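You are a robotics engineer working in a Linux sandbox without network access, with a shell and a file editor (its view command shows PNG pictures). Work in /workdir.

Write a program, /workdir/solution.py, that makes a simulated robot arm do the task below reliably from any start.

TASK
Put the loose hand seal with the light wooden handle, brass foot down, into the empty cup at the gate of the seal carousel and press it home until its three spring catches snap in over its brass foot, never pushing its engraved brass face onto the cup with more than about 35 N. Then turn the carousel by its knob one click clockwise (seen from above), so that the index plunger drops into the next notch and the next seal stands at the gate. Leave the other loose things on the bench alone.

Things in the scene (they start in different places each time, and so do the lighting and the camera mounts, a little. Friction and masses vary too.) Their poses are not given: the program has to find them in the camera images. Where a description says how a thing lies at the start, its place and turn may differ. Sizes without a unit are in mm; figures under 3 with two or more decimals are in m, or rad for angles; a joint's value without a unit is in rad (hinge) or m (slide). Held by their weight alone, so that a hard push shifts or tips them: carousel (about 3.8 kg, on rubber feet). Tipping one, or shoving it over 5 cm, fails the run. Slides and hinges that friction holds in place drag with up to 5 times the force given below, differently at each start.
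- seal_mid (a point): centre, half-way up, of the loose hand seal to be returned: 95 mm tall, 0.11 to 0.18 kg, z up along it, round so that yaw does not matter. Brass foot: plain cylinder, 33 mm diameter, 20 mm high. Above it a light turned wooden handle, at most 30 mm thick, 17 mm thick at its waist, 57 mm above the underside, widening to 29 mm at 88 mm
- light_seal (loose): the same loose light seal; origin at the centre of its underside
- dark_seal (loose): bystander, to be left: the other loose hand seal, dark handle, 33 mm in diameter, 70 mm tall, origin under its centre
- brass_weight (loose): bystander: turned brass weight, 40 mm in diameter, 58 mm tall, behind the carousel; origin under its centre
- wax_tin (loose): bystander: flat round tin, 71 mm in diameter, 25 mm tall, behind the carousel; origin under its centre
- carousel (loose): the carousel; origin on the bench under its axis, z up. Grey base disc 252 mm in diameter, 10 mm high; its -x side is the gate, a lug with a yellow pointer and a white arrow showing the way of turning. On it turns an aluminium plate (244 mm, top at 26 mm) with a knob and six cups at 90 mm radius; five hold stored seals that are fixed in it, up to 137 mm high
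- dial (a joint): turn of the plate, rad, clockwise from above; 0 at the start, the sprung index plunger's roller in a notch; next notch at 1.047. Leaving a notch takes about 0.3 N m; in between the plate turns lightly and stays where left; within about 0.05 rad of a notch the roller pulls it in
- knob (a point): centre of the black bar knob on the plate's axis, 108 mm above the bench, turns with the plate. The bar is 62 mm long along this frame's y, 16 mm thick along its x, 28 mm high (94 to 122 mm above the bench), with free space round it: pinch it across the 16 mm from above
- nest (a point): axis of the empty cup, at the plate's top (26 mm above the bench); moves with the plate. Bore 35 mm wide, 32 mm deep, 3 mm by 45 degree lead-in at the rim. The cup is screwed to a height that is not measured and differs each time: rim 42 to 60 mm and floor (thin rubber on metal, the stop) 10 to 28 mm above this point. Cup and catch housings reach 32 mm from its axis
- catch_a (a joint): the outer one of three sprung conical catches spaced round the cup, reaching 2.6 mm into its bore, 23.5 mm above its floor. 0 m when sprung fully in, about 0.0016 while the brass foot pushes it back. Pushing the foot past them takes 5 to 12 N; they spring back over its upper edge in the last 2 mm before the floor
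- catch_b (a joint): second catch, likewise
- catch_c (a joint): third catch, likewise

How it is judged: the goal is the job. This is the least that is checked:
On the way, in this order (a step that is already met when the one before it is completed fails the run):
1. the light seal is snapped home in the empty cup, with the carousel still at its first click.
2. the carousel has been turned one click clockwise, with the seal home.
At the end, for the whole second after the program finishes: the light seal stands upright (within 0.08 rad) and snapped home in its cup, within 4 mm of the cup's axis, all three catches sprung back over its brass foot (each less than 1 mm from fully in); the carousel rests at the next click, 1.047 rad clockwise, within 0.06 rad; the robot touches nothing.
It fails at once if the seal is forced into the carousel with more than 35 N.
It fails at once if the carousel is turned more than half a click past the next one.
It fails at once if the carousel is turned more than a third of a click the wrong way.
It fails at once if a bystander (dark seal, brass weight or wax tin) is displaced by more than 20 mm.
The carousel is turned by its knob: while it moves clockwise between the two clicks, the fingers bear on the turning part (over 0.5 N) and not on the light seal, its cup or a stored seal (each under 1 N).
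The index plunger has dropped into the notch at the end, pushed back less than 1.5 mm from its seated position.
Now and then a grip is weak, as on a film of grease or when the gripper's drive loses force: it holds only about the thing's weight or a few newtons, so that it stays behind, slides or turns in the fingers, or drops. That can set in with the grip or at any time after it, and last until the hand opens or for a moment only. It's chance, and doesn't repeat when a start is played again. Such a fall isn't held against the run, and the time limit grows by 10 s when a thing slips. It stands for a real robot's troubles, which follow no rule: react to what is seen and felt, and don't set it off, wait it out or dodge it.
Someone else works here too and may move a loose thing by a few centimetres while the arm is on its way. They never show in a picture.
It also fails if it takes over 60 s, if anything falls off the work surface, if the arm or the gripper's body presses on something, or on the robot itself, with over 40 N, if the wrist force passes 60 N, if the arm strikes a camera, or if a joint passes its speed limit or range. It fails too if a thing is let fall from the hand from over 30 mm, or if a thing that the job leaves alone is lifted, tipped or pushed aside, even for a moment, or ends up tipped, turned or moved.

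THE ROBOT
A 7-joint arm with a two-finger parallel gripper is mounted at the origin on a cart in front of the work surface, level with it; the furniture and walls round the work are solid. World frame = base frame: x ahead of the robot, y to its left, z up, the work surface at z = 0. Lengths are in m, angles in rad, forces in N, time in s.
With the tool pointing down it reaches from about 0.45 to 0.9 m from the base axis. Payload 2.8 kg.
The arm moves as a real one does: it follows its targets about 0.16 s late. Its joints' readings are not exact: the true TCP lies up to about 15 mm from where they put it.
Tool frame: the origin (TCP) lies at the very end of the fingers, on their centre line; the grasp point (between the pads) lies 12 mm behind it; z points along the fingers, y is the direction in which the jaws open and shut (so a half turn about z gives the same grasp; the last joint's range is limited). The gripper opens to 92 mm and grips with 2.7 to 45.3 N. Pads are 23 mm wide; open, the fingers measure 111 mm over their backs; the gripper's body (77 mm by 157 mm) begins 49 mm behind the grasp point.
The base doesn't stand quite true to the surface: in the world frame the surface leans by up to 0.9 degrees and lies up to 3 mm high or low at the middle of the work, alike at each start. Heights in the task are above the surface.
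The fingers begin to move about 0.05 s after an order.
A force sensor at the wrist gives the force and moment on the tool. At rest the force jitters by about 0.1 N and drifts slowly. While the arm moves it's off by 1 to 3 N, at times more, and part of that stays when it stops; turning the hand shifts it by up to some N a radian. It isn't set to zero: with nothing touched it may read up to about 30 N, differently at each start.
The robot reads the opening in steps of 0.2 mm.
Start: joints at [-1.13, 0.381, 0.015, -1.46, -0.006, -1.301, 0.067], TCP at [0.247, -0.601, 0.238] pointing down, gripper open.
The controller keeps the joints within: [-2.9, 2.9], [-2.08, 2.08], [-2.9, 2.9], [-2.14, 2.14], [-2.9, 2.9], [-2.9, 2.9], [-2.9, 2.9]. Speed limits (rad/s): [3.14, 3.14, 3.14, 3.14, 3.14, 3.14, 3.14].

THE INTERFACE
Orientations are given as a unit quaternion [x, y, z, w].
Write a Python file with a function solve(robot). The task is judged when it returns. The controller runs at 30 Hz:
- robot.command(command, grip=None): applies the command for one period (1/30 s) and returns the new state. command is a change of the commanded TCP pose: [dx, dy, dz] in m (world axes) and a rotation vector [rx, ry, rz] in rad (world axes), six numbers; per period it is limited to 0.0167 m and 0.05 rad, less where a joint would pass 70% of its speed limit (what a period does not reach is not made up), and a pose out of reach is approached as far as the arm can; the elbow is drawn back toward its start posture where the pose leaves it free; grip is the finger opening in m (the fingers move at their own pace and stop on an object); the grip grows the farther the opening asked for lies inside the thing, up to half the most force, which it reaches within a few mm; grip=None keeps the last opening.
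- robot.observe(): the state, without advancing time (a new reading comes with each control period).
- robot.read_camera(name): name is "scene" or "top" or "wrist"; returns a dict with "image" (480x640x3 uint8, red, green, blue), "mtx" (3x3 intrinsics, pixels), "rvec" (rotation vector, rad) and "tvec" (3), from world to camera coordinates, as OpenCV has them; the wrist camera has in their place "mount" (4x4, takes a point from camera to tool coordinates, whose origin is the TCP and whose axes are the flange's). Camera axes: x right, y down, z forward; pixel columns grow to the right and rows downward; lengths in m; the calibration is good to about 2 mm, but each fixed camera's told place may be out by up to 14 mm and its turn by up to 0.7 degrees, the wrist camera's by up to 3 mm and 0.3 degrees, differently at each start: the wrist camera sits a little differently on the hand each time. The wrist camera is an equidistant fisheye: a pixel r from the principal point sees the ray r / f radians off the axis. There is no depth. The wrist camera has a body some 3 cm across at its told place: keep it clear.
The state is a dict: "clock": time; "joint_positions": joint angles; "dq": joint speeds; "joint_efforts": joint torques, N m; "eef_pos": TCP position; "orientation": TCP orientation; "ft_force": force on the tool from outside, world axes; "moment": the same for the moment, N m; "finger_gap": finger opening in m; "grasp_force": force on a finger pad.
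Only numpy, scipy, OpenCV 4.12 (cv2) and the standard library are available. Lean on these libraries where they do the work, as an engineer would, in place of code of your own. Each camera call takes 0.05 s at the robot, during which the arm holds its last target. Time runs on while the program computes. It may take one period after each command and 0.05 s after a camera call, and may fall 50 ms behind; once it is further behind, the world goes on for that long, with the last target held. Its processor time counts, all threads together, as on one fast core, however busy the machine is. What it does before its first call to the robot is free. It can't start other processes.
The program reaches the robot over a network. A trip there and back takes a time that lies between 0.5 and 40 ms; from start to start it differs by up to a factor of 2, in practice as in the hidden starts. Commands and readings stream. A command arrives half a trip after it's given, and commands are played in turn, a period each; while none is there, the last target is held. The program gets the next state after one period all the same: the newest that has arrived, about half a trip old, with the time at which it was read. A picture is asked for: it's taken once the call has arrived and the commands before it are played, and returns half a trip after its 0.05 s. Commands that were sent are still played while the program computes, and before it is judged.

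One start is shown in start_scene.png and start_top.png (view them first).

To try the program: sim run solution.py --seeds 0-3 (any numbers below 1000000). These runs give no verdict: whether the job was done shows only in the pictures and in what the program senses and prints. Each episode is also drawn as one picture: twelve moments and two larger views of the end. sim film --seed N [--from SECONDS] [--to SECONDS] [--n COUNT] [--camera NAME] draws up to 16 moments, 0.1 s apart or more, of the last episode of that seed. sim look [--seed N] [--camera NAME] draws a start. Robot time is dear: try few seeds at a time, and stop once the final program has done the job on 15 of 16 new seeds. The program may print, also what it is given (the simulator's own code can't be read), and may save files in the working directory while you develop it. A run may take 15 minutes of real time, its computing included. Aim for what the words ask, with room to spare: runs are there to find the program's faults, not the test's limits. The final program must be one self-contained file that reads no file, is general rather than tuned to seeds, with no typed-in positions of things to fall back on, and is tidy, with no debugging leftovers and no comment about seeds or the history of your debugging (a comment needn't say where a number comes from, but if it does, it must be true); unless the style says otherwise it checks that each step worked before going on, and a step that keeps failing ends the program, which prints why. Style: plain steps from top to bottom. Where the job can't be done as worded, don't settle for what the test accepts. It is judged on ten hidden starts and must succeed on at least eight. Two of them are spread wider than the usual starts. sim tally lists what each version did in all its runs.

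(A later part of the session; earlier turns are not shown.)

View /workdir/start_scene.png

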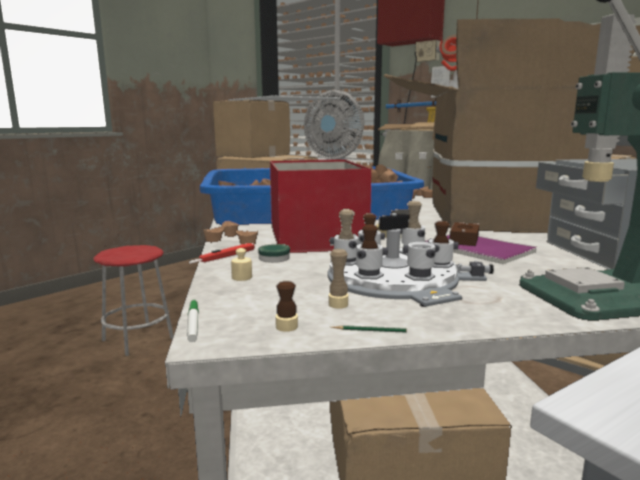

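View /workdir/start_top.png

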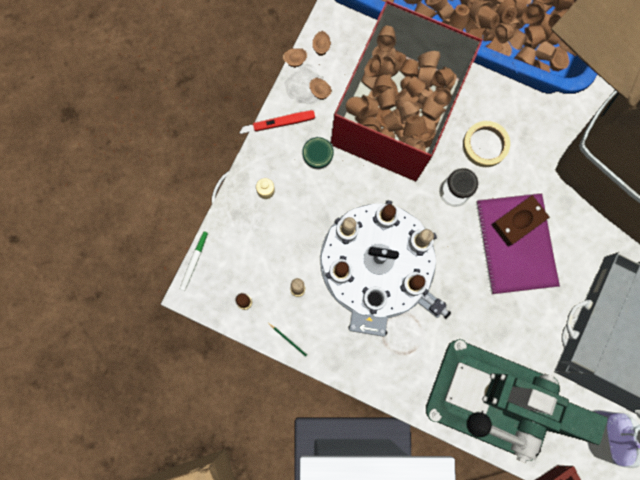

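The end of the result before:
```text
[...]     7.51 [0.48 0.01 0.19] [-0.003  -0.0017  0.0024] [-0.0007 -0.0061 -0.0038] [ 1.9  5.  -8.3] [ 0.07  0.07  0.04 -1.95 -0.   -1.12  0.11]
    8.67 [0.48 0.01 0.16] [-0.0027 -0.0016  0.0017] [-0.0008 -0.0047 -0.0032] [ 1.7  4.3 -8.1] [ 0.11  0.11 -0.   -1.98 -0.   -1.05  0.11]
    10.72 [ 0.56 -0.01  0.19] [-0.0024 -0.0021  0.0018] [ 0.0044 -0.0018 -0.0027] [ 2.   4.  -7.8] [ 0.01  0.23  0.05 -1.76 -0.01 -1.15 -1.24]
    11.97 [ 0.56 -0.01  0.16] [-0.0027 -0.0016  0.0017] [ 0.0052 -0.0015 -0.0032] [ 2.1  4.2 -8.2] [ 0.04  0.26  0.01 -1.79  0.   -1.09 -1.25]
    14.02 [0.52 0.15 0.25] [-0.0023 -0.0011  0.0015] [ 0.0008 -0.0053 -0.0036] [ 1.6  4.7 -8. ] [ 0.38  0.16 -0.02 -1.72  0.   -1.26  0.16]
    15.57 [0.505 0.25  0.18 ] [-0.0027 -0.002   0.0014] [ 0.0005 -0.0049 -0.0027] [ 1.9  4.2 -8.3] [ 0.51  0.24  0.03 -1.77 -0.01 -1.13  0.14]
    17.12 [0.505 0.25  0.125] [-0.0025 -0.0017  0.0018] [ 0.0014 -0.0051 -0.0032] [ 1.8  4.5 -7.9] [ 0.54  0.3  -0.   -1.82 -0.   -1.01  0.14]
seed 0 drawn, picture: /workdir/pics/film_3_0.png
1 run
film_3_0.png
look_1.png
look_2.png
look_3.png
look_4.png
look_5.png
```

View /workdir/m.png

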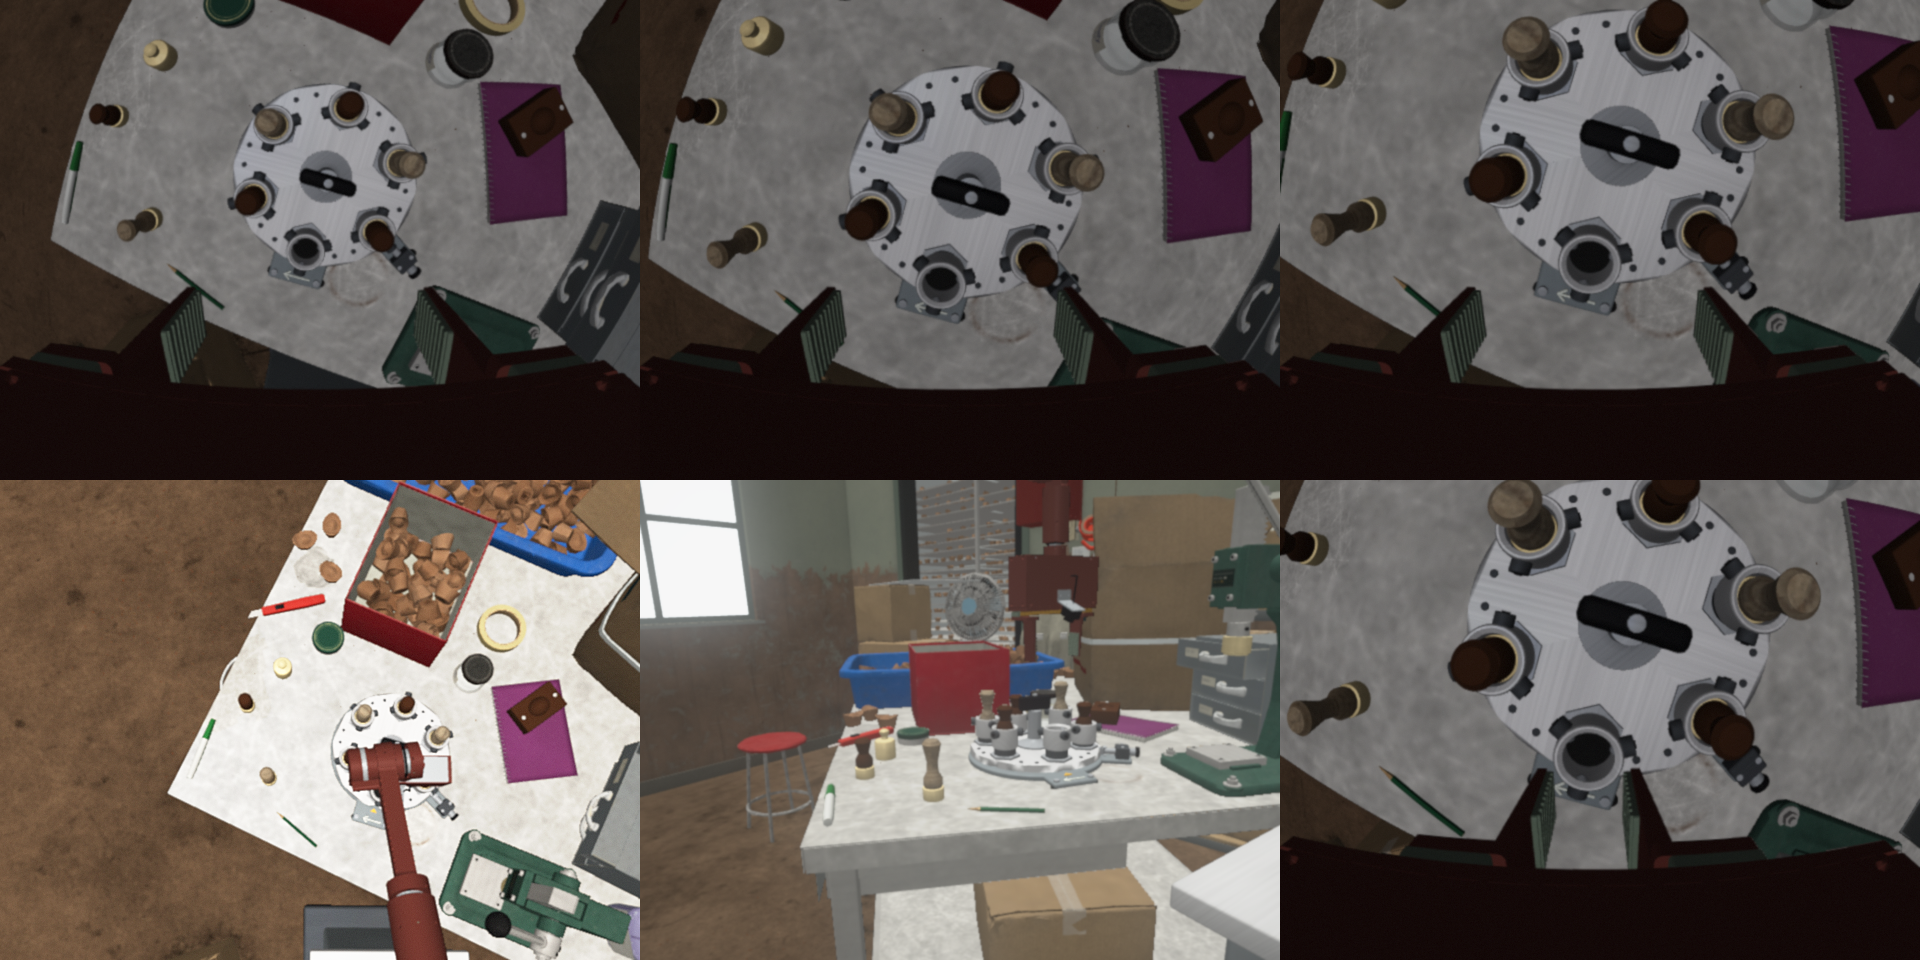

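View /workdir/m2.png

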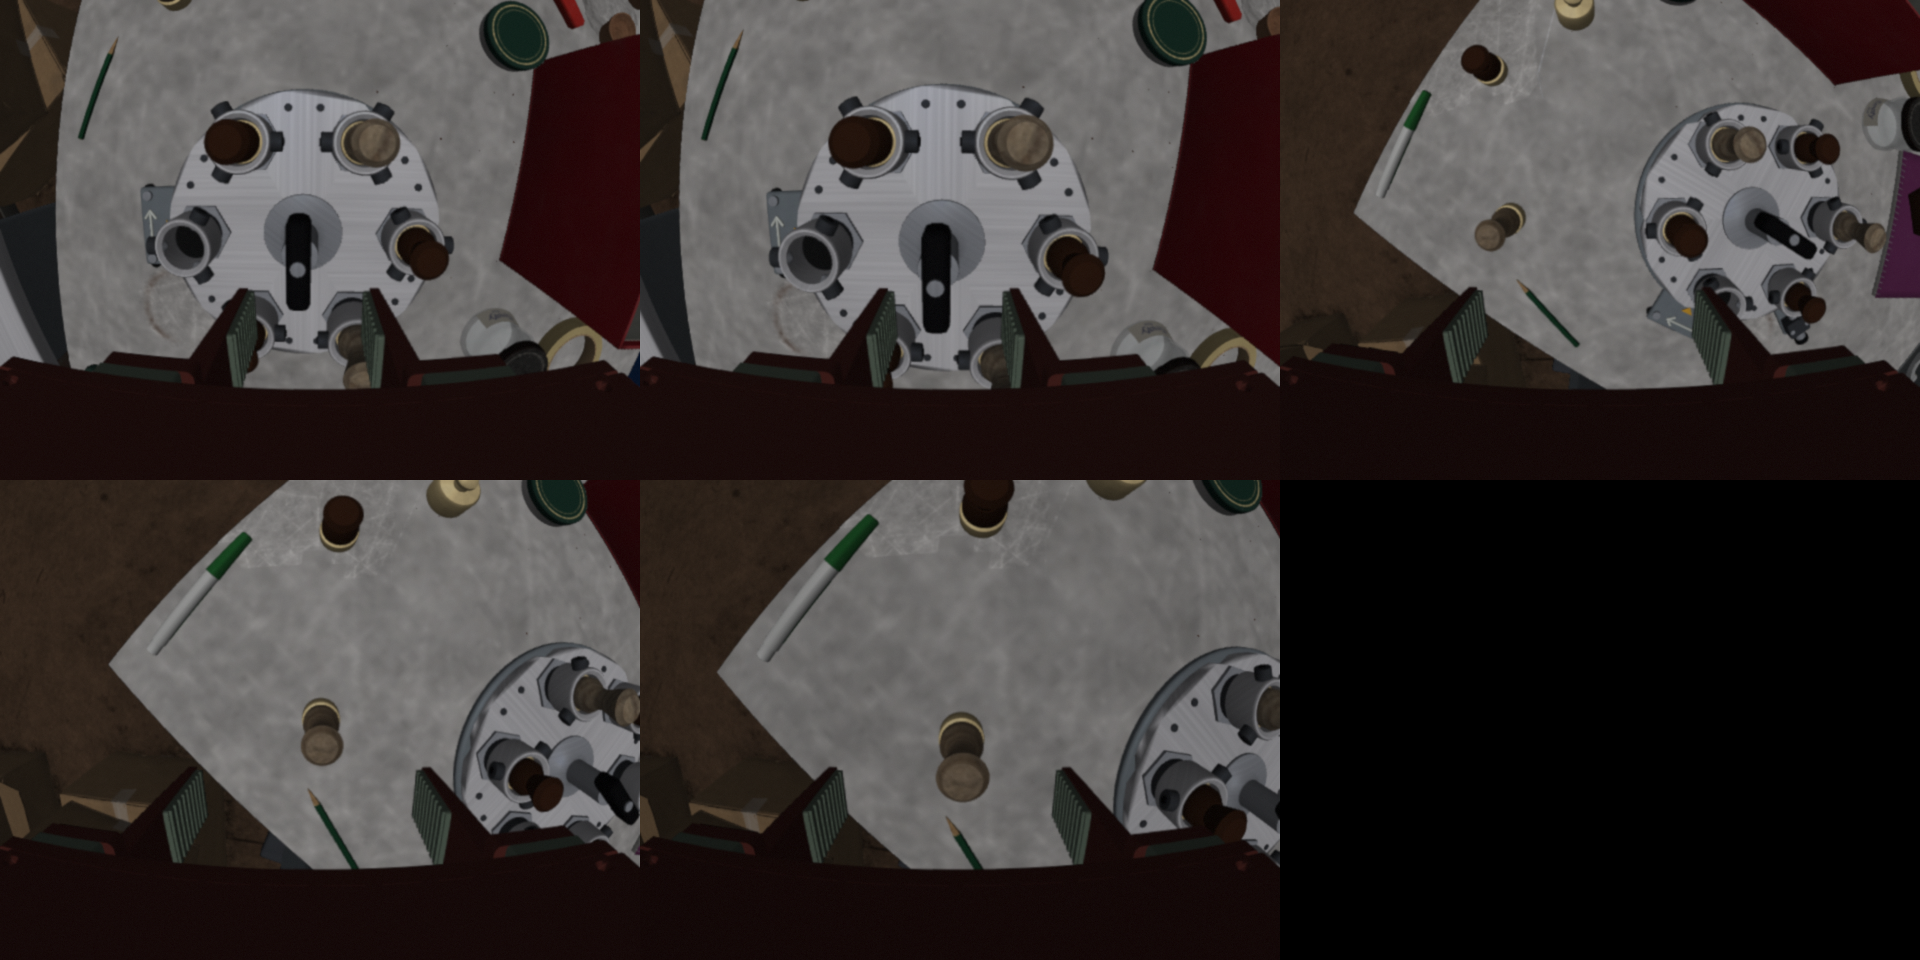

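```bash
cd /workdir; python3 -c "
import cv2,numpy as np,pickle,glob
log,pics=pickle.load(open(sorted(glob.glob('data/e_*'))[-1],'rb'))
I=[c['image'][...,::-1] for n,c,s in pics[2:]]
f=lambda a,k:cv2.convertScaleAbs(cv2.resize(a,None,fx=k,fy=k,interpolation=cv2.INTER_CUBIC),alpha=1.6)
cv2.imwrite('m.png',f(I[5][0:390,160:530],3))
cv2.imwrite('m2.png',np.hstack([f(I[10][200:350,260:380],5),f(I[5][200:350,250:370],5),f(I[2][160:310,20:140],5)]))"
```

View /workdir/m.png

View /workdir/m2.png

View /workdir/pics/film_3_0.png

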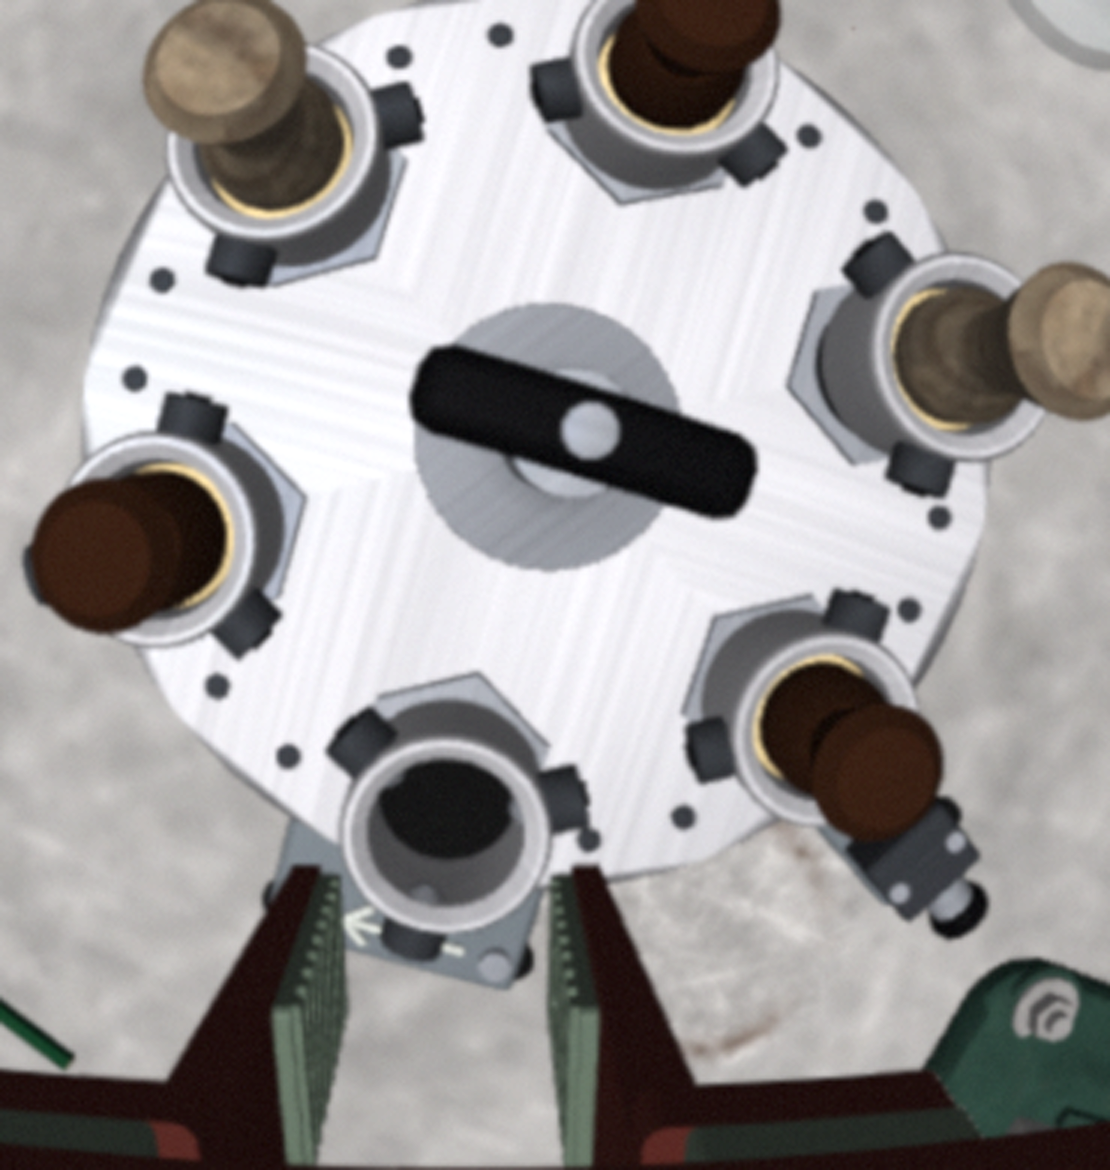

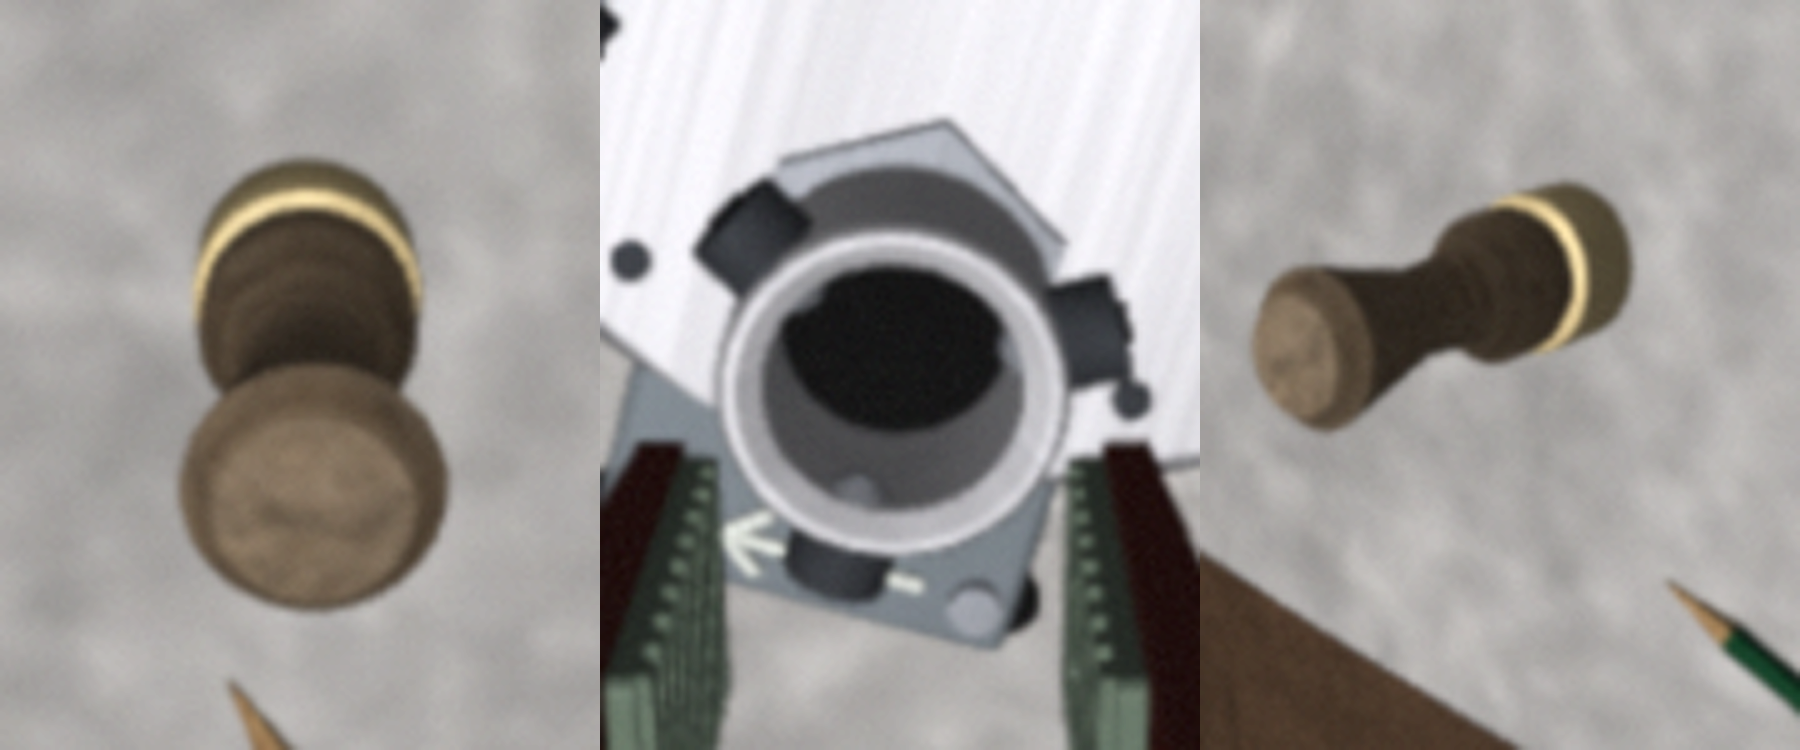

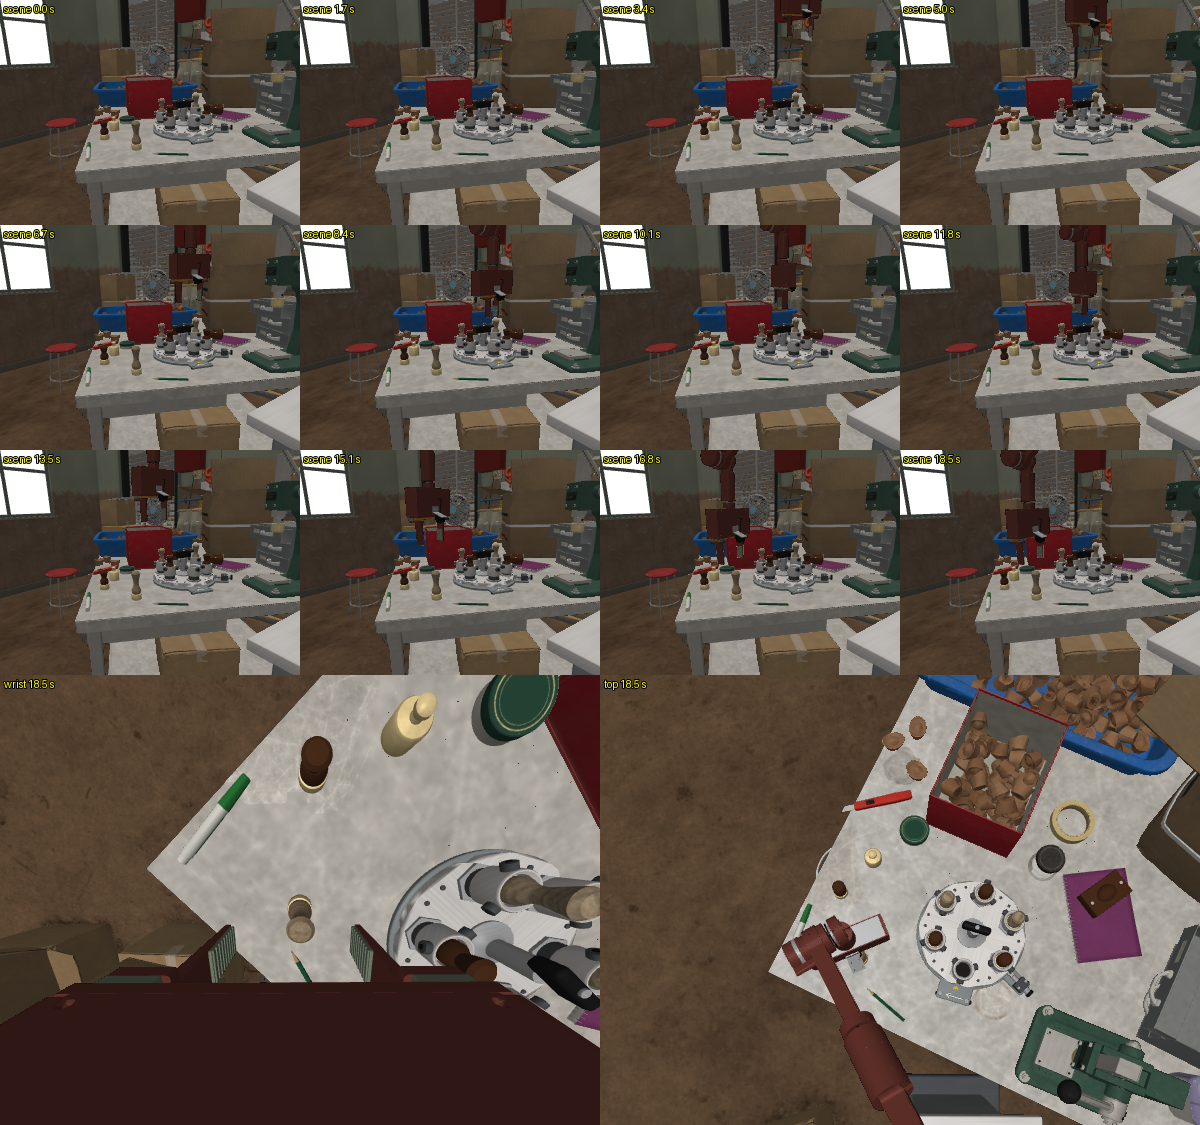

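```bash
cd /workdir; for s in $(seq 4 27); do sim look --seed $s --camera top >/dev/null; done; python3 -c "
import cv2,numpy as np,pickle,glob
I=[cv2.imread('pics/look_%d.png'%i)[100:400,160:490] for i in range(6,30)]
cv2.imwrite('m.png',np.vstack([np.hstack(I[i:i+6]) for i in range(0,24,6)]))
log,pics=pickle.load(open(sorted(glob.glob('data/e_*'))[-1],'rb'))
cv2.imwrite('m2.png',cv2.resize(pics[6][1]['image'][0:340,300:520,::-1],None,fx=3,fy=3))
for i in range(15,130,6): print(i,log[i][0].round(3),(log[i][2]['eef_pos']-log[i][0]).round(4),log[i][2]['ft_force'].round(1))
"
```

View /workdir/m.png

View /workdir/m2.png

```text
15 [ 0.249 -0.6    0.237] [ 0.     -0.0002 -0.0006] [ 2.4  4.6 -8.4]
21 [ 0.247 -0.594  0.262] [ 0.0019 -0.0049 -0.0202] [ 1.5  4.3 -8.6]
27 [ 0.243 -0.584  0.306] [ 0.0021 -0.0084 -0.0304] [ 2.8  5.6 -7.5]
33 [ 0.239 -0.576  0.346] [ 0.0007 -0.0073 -0.026 ] [ 2.5  5.2 -8.5]
39 [ 0.238 -0.572  0.36 ] [-0.0022 -0.0036 -0.0058] [ 2.6  4.3 -7.9]
45 [ 0.254 -0.565  0.36 ] [-0.0169 -0.0078  0.0012] [ 2.3  4.8 -7.8]
51 [ 0.291 -0.548  0.36 ] [-0.0325 -0.0171  0.0027] [ 1.9  5.  -8.3]
57 [ 0.341 -0.517  0.36 ] [-0.0367 -0.0237  0.0027] [ 3.7  5.5 -8. ]
63 [ 0.398 -0.473  0.36 ] [-0.0423 -0.0342  0.0026] [ 1.8  5.3 -7.6]
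69 [ 0.454 -0.415  0.36 ] [-0.0401 -0.0445  0.0026] [ 2.9  5.  -9.9]
75 [ 0.502 -0.344  0.36 ] [-0.0325 -0.0528  0.0026] [ 2.2  4.  -8.3]
81 [ 0.535 -0.265  0.36 ] [-0.0211 -0.0559  0.0027] [ 2.8  6.1 -8.3]
87 [ 0.552 -0.187  0.36 ] [-0.0092 -0.0552  0.0028] [ 3.2  3.4 -5.5]
93 [ 0.552 -0.116  0.36 ] [ 0.0015 -0.0492  0.003 ] [ 3.2  3.8 -9. ]
99 [ 0.542 -0.059  0.36 ] [ 0.0082 -0.0385  0.0032] [ 1.8  5.1 -6.6]
105 [ 0.529 -0.02   0.36 ] [ 0.0095 -0.0252  0.0034] [  0.8   4.6 -10.4]
111 [ 0.521 -0.001  0.36 ] [ 0.0039 -0.0097  0.0032] [ 2.5  4.8 -7.7]
117 [ 0.52 -0.    0.36] [-0.0015 -0.0013  0.0024] [ 1.4  5.2 -7.9]
123 [ 0.52 -0.    0.36] [-0.0031 -0.0017  0.0023] [ 2.1  4.6 -8. ]
129 [0.52 0.   0.36] [-0.0031 -0.0019  0.0018] [ 1.8  4.9 -8.7]
```

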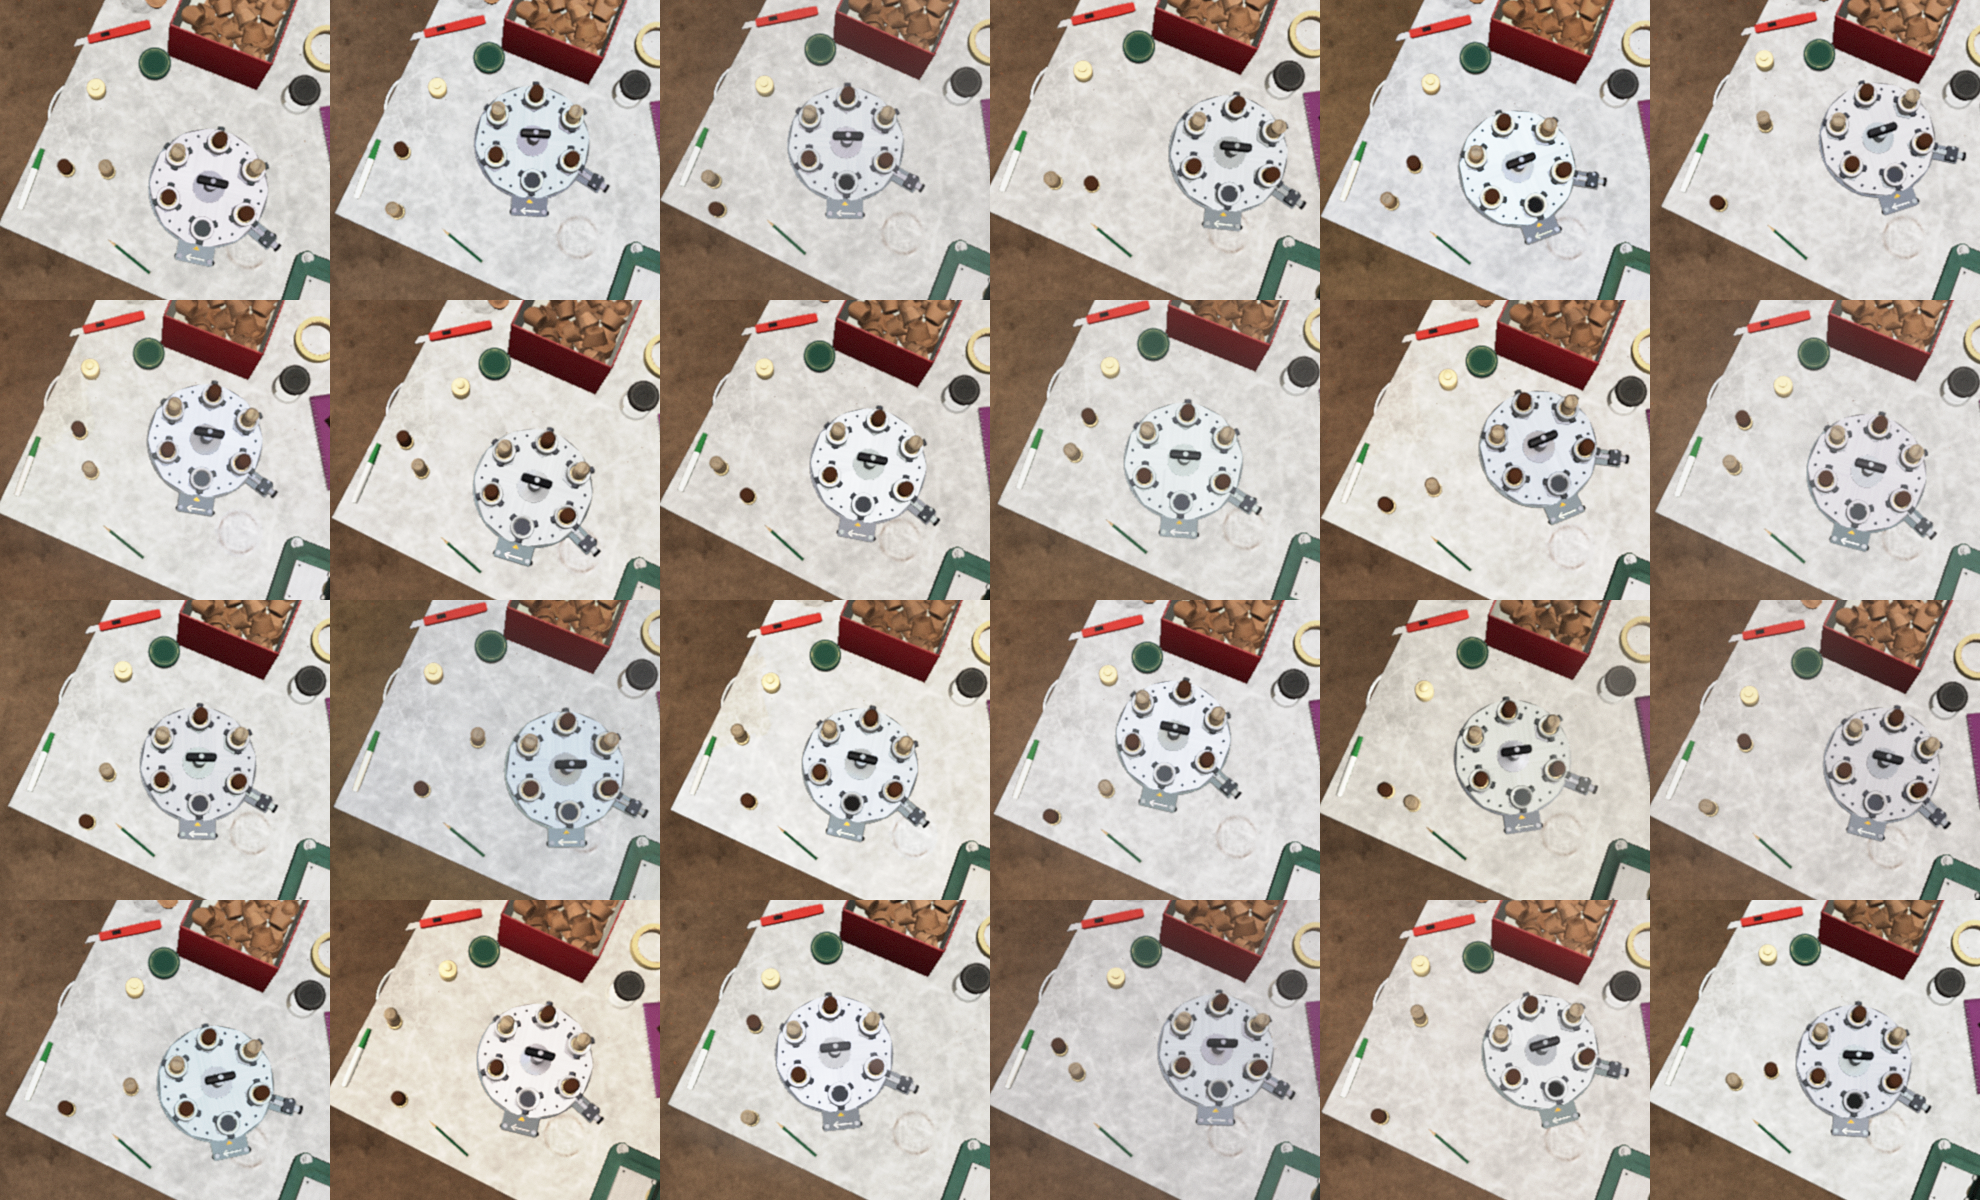

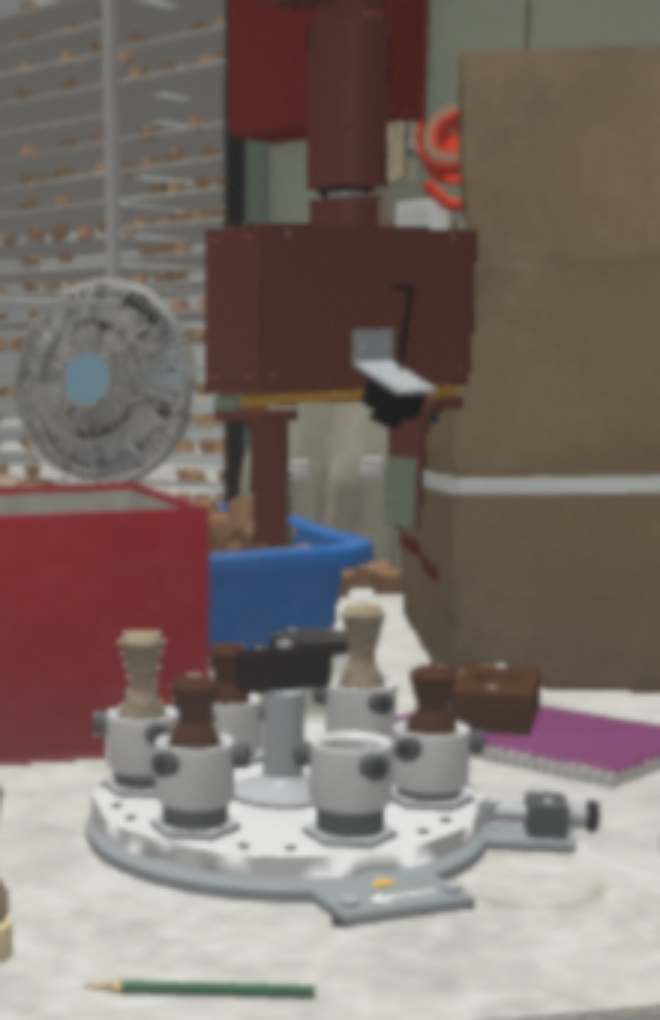

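```bash
cd /workdir; cat > cal.py <<'E'
import cv2,numpy as np,pickle,glob
from scipy.spatial.transform import Rotation as Rot
from scipy.optimize import least_squares
log,pics=pickle.load(open(sorted(glob.glob('data/e_*'))[-1],'rb'))
W=[(c,s) for n,c,s in pics if n=='wrist']
class V:
    def __init__(v,c,s):
        v.im=c['image'];v.f=c['mtx'][0,0];v.c=c['mtx'][:2,2];R=Rot.from_quat(s['orientation']).as_matrix()
        v.R=R@c['mount'][:3,:3];v.p=s['eef_pos']+R@c['mount'][:3,3]
    def proj(v,P):
        q=(P-v.p)@v.R; r=np.hypot(q[...,0],q[...,1]); return v.c+v.f*(np.arctan2(r,q[...,2])/r)[...,None]*q[...,:2]
    def ray(v,uv):
        d=(uv-v.c)/v.f;t=np.linalg.norm(d,axis=-1,keepdims=True);return np.concatenate([d/t*np.sin(t),np.cos(t)],-1)@v.R.T
    def plane(v,uv,z):
        d=v.ray(uv);return v.p+d*((z-v.p[2])/d[...,2:])
Vs=[V(*w) for w in W]
def holes(v):
    g=cv2.cvtColor(v.im,cv2.COLOR_RGB2GRAY).astype('f4')
    cl=cv2.morphologyEx(cv2.GaussianBlur(g,(0,0),.7),cv2.MORPH_CLOSE,cv2.getStructuringElement(2,(13,13)))
    d=(cl-g)/(cl+1)
    n,lab,st,ce=cv2.connectedComponentsWithStats(((d>.3)&(cl>100)).astype('u1'))
    return np.array([ce[i] for i in range(1,n) if 6<st[i,4]<90 and abs(st[i,2]-st[i,3])<=2 and st[i,4]>.6*st[i,2]*st[i,3]])
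if __name__=='__main__':
  obs=[]
  for v in Vs[:6]:
    uv=holes(v);P=v.plane(uv,.026)[:,:2]; c=np.array([.565,-.01])
    k=abs(np.linalg.norm(P-c,axis=1)-.108)<.015
    r=least_squares(lambda x:np.linalg.norm(P[k]-x[:2],axis=1)-x[2],[*c,.108],loss='soft_l1',f_scale=.0005);c=r.x[:2]
    k=abs(np.linalg.norm(P-c,axis=1)-r.x[2])<.003
    a=np.degrees(np.arctan2(*(P[k]-c).T[::-1]));print(r.x.round(4),np.sort(a%60).round(1))
    obs.append((uv[k],a))
  def res(x):
    out=[]
    for v,(uv,a) in list(zip(Vs,obs))[:4]:
        b=(a+15)%60; ang=np.radians((a+15)-b+30+np.sign(b-30)*x[7])
        P=np.c_[x[6]*np.cos(ang),x[6]*np.sin(ang),0*ang]
        out.append((v.proj(Rot.from_rotvec(x[3:6]).apply(P)+x[:3])-uv).ravel())
    return np.concatenate(out)
  r=least_squares(res,[.565,-.01,.026,0,0,-.26,.108,8],loss='soft_l1');print(r.x.round(4),r.fun.std())
E
python3 cal.py
```

```text
[ 0.5452 -0.0131  0.1069] [ 5.9  5.9  6.3  6.4  6.5  6.5 20.  20.3 20.4 20.5 20.5 20.7]
[ 0.5452 -0.0133  0.1066] [ 6.   6.   6.3  6.4  6.7 20.1 20.3 20.4 20.5 20.6 20.7]
[ 0.5454 -0.0129  0.106 ] [ 6.   6.1  6.1  6.5  6.6  6.7 20.  20.3 20.3 20.5 20.7 20.8]
[ 0.5456 -0.0131  0.106 ] [ 6.   6.1  6.2  6.4  6.4 20.1 20.3 20.4 20.5 20.6 20.8]
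[ 0.5459 -0.0139  0.1065] [ 6.1  6.2  6.5  6.6  6.9 20.3 20.4 20.7 20.7 20.8]
[ 0.5465 -0.0141  0.1065] [ 6.1  6.3  6.5  6.5 20.4 20.4 20.7 20.7]
[ 0.5455 -0.0137  0.0236  0.0134  0.0108 -0.2907  0.1071  7.0686] 0.19956030084421547
```

```bash
cd /workdir; cat > col.py <<'E'
from cal import *
def bal(im):
    f=im.astype('f4'); px=f[::4,::4].reshape(-1,3); g=px.mean(1)
    ok=(np.ptp(px,axis=1)<.2*g)&(g>np.percentile(g,55))
    w=np.median(px[ok],0); return cv2.GaussianBlur(f/w,(0,0),.8),w
out=[]
for i in list(range(1,5))+list(range(6,30)):
    im=cv2.imread('pics/look_%d.png'%i)[...,::-1]; b,w=bal(im)
    warm=(b[...,0]-b[...,2])/(b.mean(2)+.05)
    n,lab,st,ce=cv2.connectedComponentsWithStats((warm>.12).astype('u1'))
    print(i,w,end=' ')
    for k in range(1,n):
        if 90<st[k,4]<500 and 180<ce[k,0]<310 and 140<ce[k,1]<350:
            u,v=ce[k].round().astype(int); print(b[v-2:v+1,u-2:u+1].mean((0,1)).round(2),end=' ')
    print()
    if i in(8,19,25):out.append(warm)
for v in (Vs[2],Vs[3],Vs[8]):
    b,w=bal(v.im);print(w);out.append((b[...,0]-b[...,2])/(b.mean(2)+.05))
cv2.imwrite('m.png',np.clip(np.vstack([np.hstack(out[:3]),np.hstack(out[3:])])*600+30,0,255))
b,w=bal(Vs[8].im)
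for r in range(228,325,3): print(r,b[r,322].round(2))
E
python3 col.py
```

View /workdir/m.png

```text
1 [229. 226. 217.] [1.05 1.01 0.81] [0.36 0.21 0.13] [0.79 0.69 0.57] 
2 [224. 227. 213.] [1.05 0.97 0.76] [0.89 0.81 0.67] [0.79 0.7  0.58] [0.36 0.21 0.14] 
3 [228. 225. 219.] [1.05 1.01 0.8 ] [0.69 0.61 0.5 ] [0.36 0.21 0.14] 
4 [232. 229. 225.] [1.04 0.99 0.8 ] [0.38 0.22 0.14] [0.91 0.81 0.68] [0.8  0.7  0.58] [0.38 0.22 0.14] 
6 [218. 216. 212.] [1.09 1.05 0.84] [0.35 0.21 0.13] [0.8  0.72 0.6 ] 
7 [219. 220. 220.] [1.09 1.04 0.84] [0.35 0.21 0.14] [0.81 0.73 0.61] 
8 [214. 212. 209.] [1.09 1.05 0.84] [0.86 0.79 0.68] [0.45 0.35 0.31] [0.78 0.7  0.59] [0.4  0.28 0.22] 
9 [221. 218. 213.] [1.08 1.04 0.84] [0.78 0.69 0.57] [0.35 0.21 0.13] 
10 [221.  221.5 223. ] [1.08 1.02 0.8 ] [0.35 0.21 0.14] [0.81 0.73 0.62] 
11 [224. 221. 219.] [1.05 1.01 0.8 ] [0.73 0.65 0.53] [0.35 0.21 0.13] 
12 [227. 225. 220.] [1.04 0.99 0.78] [0.44 0.32 0.27] [0.81 0.74 0.62] 
13 [228. 226. 219.] [0.97 0.9  0.69] [0.34 0.19 0.12] [0.81 0.71 0.59] 
14 [220. 215. 210.] [1.05 1.   0.78] [0.78 0.7  0.58] [0.35 0.21 0.14] 
15 [221. 219. 215.] [1.08 1.04 0.85] [0.43 0.32 0.27] [0.8  0.72 0.61] 
16 [229. 227. 220.] [1.06 1.01 0.82] [0.8  0.7  0.59] [0.37 0.21 0.14] 
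17 [221. 219. 217.] [1.09 1.05 0.87] [0.45 0.34 0.29] [0.81 0.73 0.63] 
18 [225. 224. 221.] [1.06 1.01 0.81] [0.82 0.74 0.62] [0.35 0.21 0.13] 
19 [208. 210. 210.] [1.11 1.03 0.78] [0.8  0.72 0.63] [0.44 0.33 0.29] 
20 [232. 229. 222.] [1.05 1.02 0.82] [0.74 0.65 0.52] [0.37 0.22 0.14] 
21 [224. 222. 221.] [1.06 1.02 0.82] [0.42 0.31 0.27] [0.79 0.72 0.62] [0.43 0.32 0.27] 
22 [219. 214. 204.] [1.11 1.07 0.88] [0.36 0.22 0.15] [0.79 0.7  0.58] 
23 [216. 212. 208.] [1.1  1.06 0.86] [0.46 0.36 0.32] [0.81 0.73 0.63] 
24 [216. 216. 213.] [1.1  1.05 0.85] [0.81 0.72 0.61] [0.35 0.21 0.13] 
25 [230. 223. 208.] [1.01 0.96 0.75] [0.7  0.61 0.5 ] [0.36 0.21 0.14] 
26 [223. 221. 216.] [1.07 1.03 0.83] [0.43 0.31 0.26] [0.88 0.8  0.7 ] [0.35 0.21 0.13] [0.79 0.7  0.59] 
27 [206. 203. 203.] [1.06 0.99 0.77] [0.43 0.32 0.27] [0.83 0.75 0.65] 
28 [223. 217. 212.] [1.05 1.01 0.8 ] [0.78 0.7  0.58] [0.39 0.26 0.2 ] 
29 [226. 226. 223.] [1.02 0.96 0.74] [0.36 0.21 0.13] [0.8  0.71 0.6 ] 
[112. 110. 109.]
[119. 117. 116.]
[108. 106. 105.]
228 [0.99 0.99 0.98]
231 [0.81 0.8  0.76]
234 [0.55 0.5  0.38]
237 [0.9  0.82 0.61]
240 [1.25 1.16 0.89]
243 [0.4  0.35 0.28]
246 [0.43 0.37 0.3 ]
249 [0.42 0.36 0.29]
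252 [0.43 0.36 0.29]
255 [0.44 0.37 0.3 ]
258 [0.4  0.34 0.28]
261 [0.34 0.3  0.24]
264 [0.29 0.25 0.2 ]
267 [0.26 0.22 0.18]
270 [0.26 0.22 0.18]
273 [0.49 0.42 0.34]
276 [0.58 0.5  0.39]
279 [0.58 0.49 0.38]
282 [0.64 0.55 0.45]
285 [0.73 0.65 0.54]
288 [0.75 0.66 0.54]
291 [0.78 0.68 0.57]
294 [0.8  0.7  0.58]
297 [0.8  0.71 0.59]
300 [0.77 0.67 0.56]
303 [0.66 0.59 0.49]
306 [0.68 0.6  0.5 ]
309 [0.72 0.63 0.52]
312 [0.72 0.63 0.52]
315 [0.73 0.65 0.53]
318 [0.67 0.59 0.48]
321 [0.68 0.63 0.58]
324 [1.02 1.02 1.02]
[ WARN:0@2.257] global loadsave.cpp:1063 imwrite_ Unsupported depth image for selected encoder is fallbacked to CV_8U.
```

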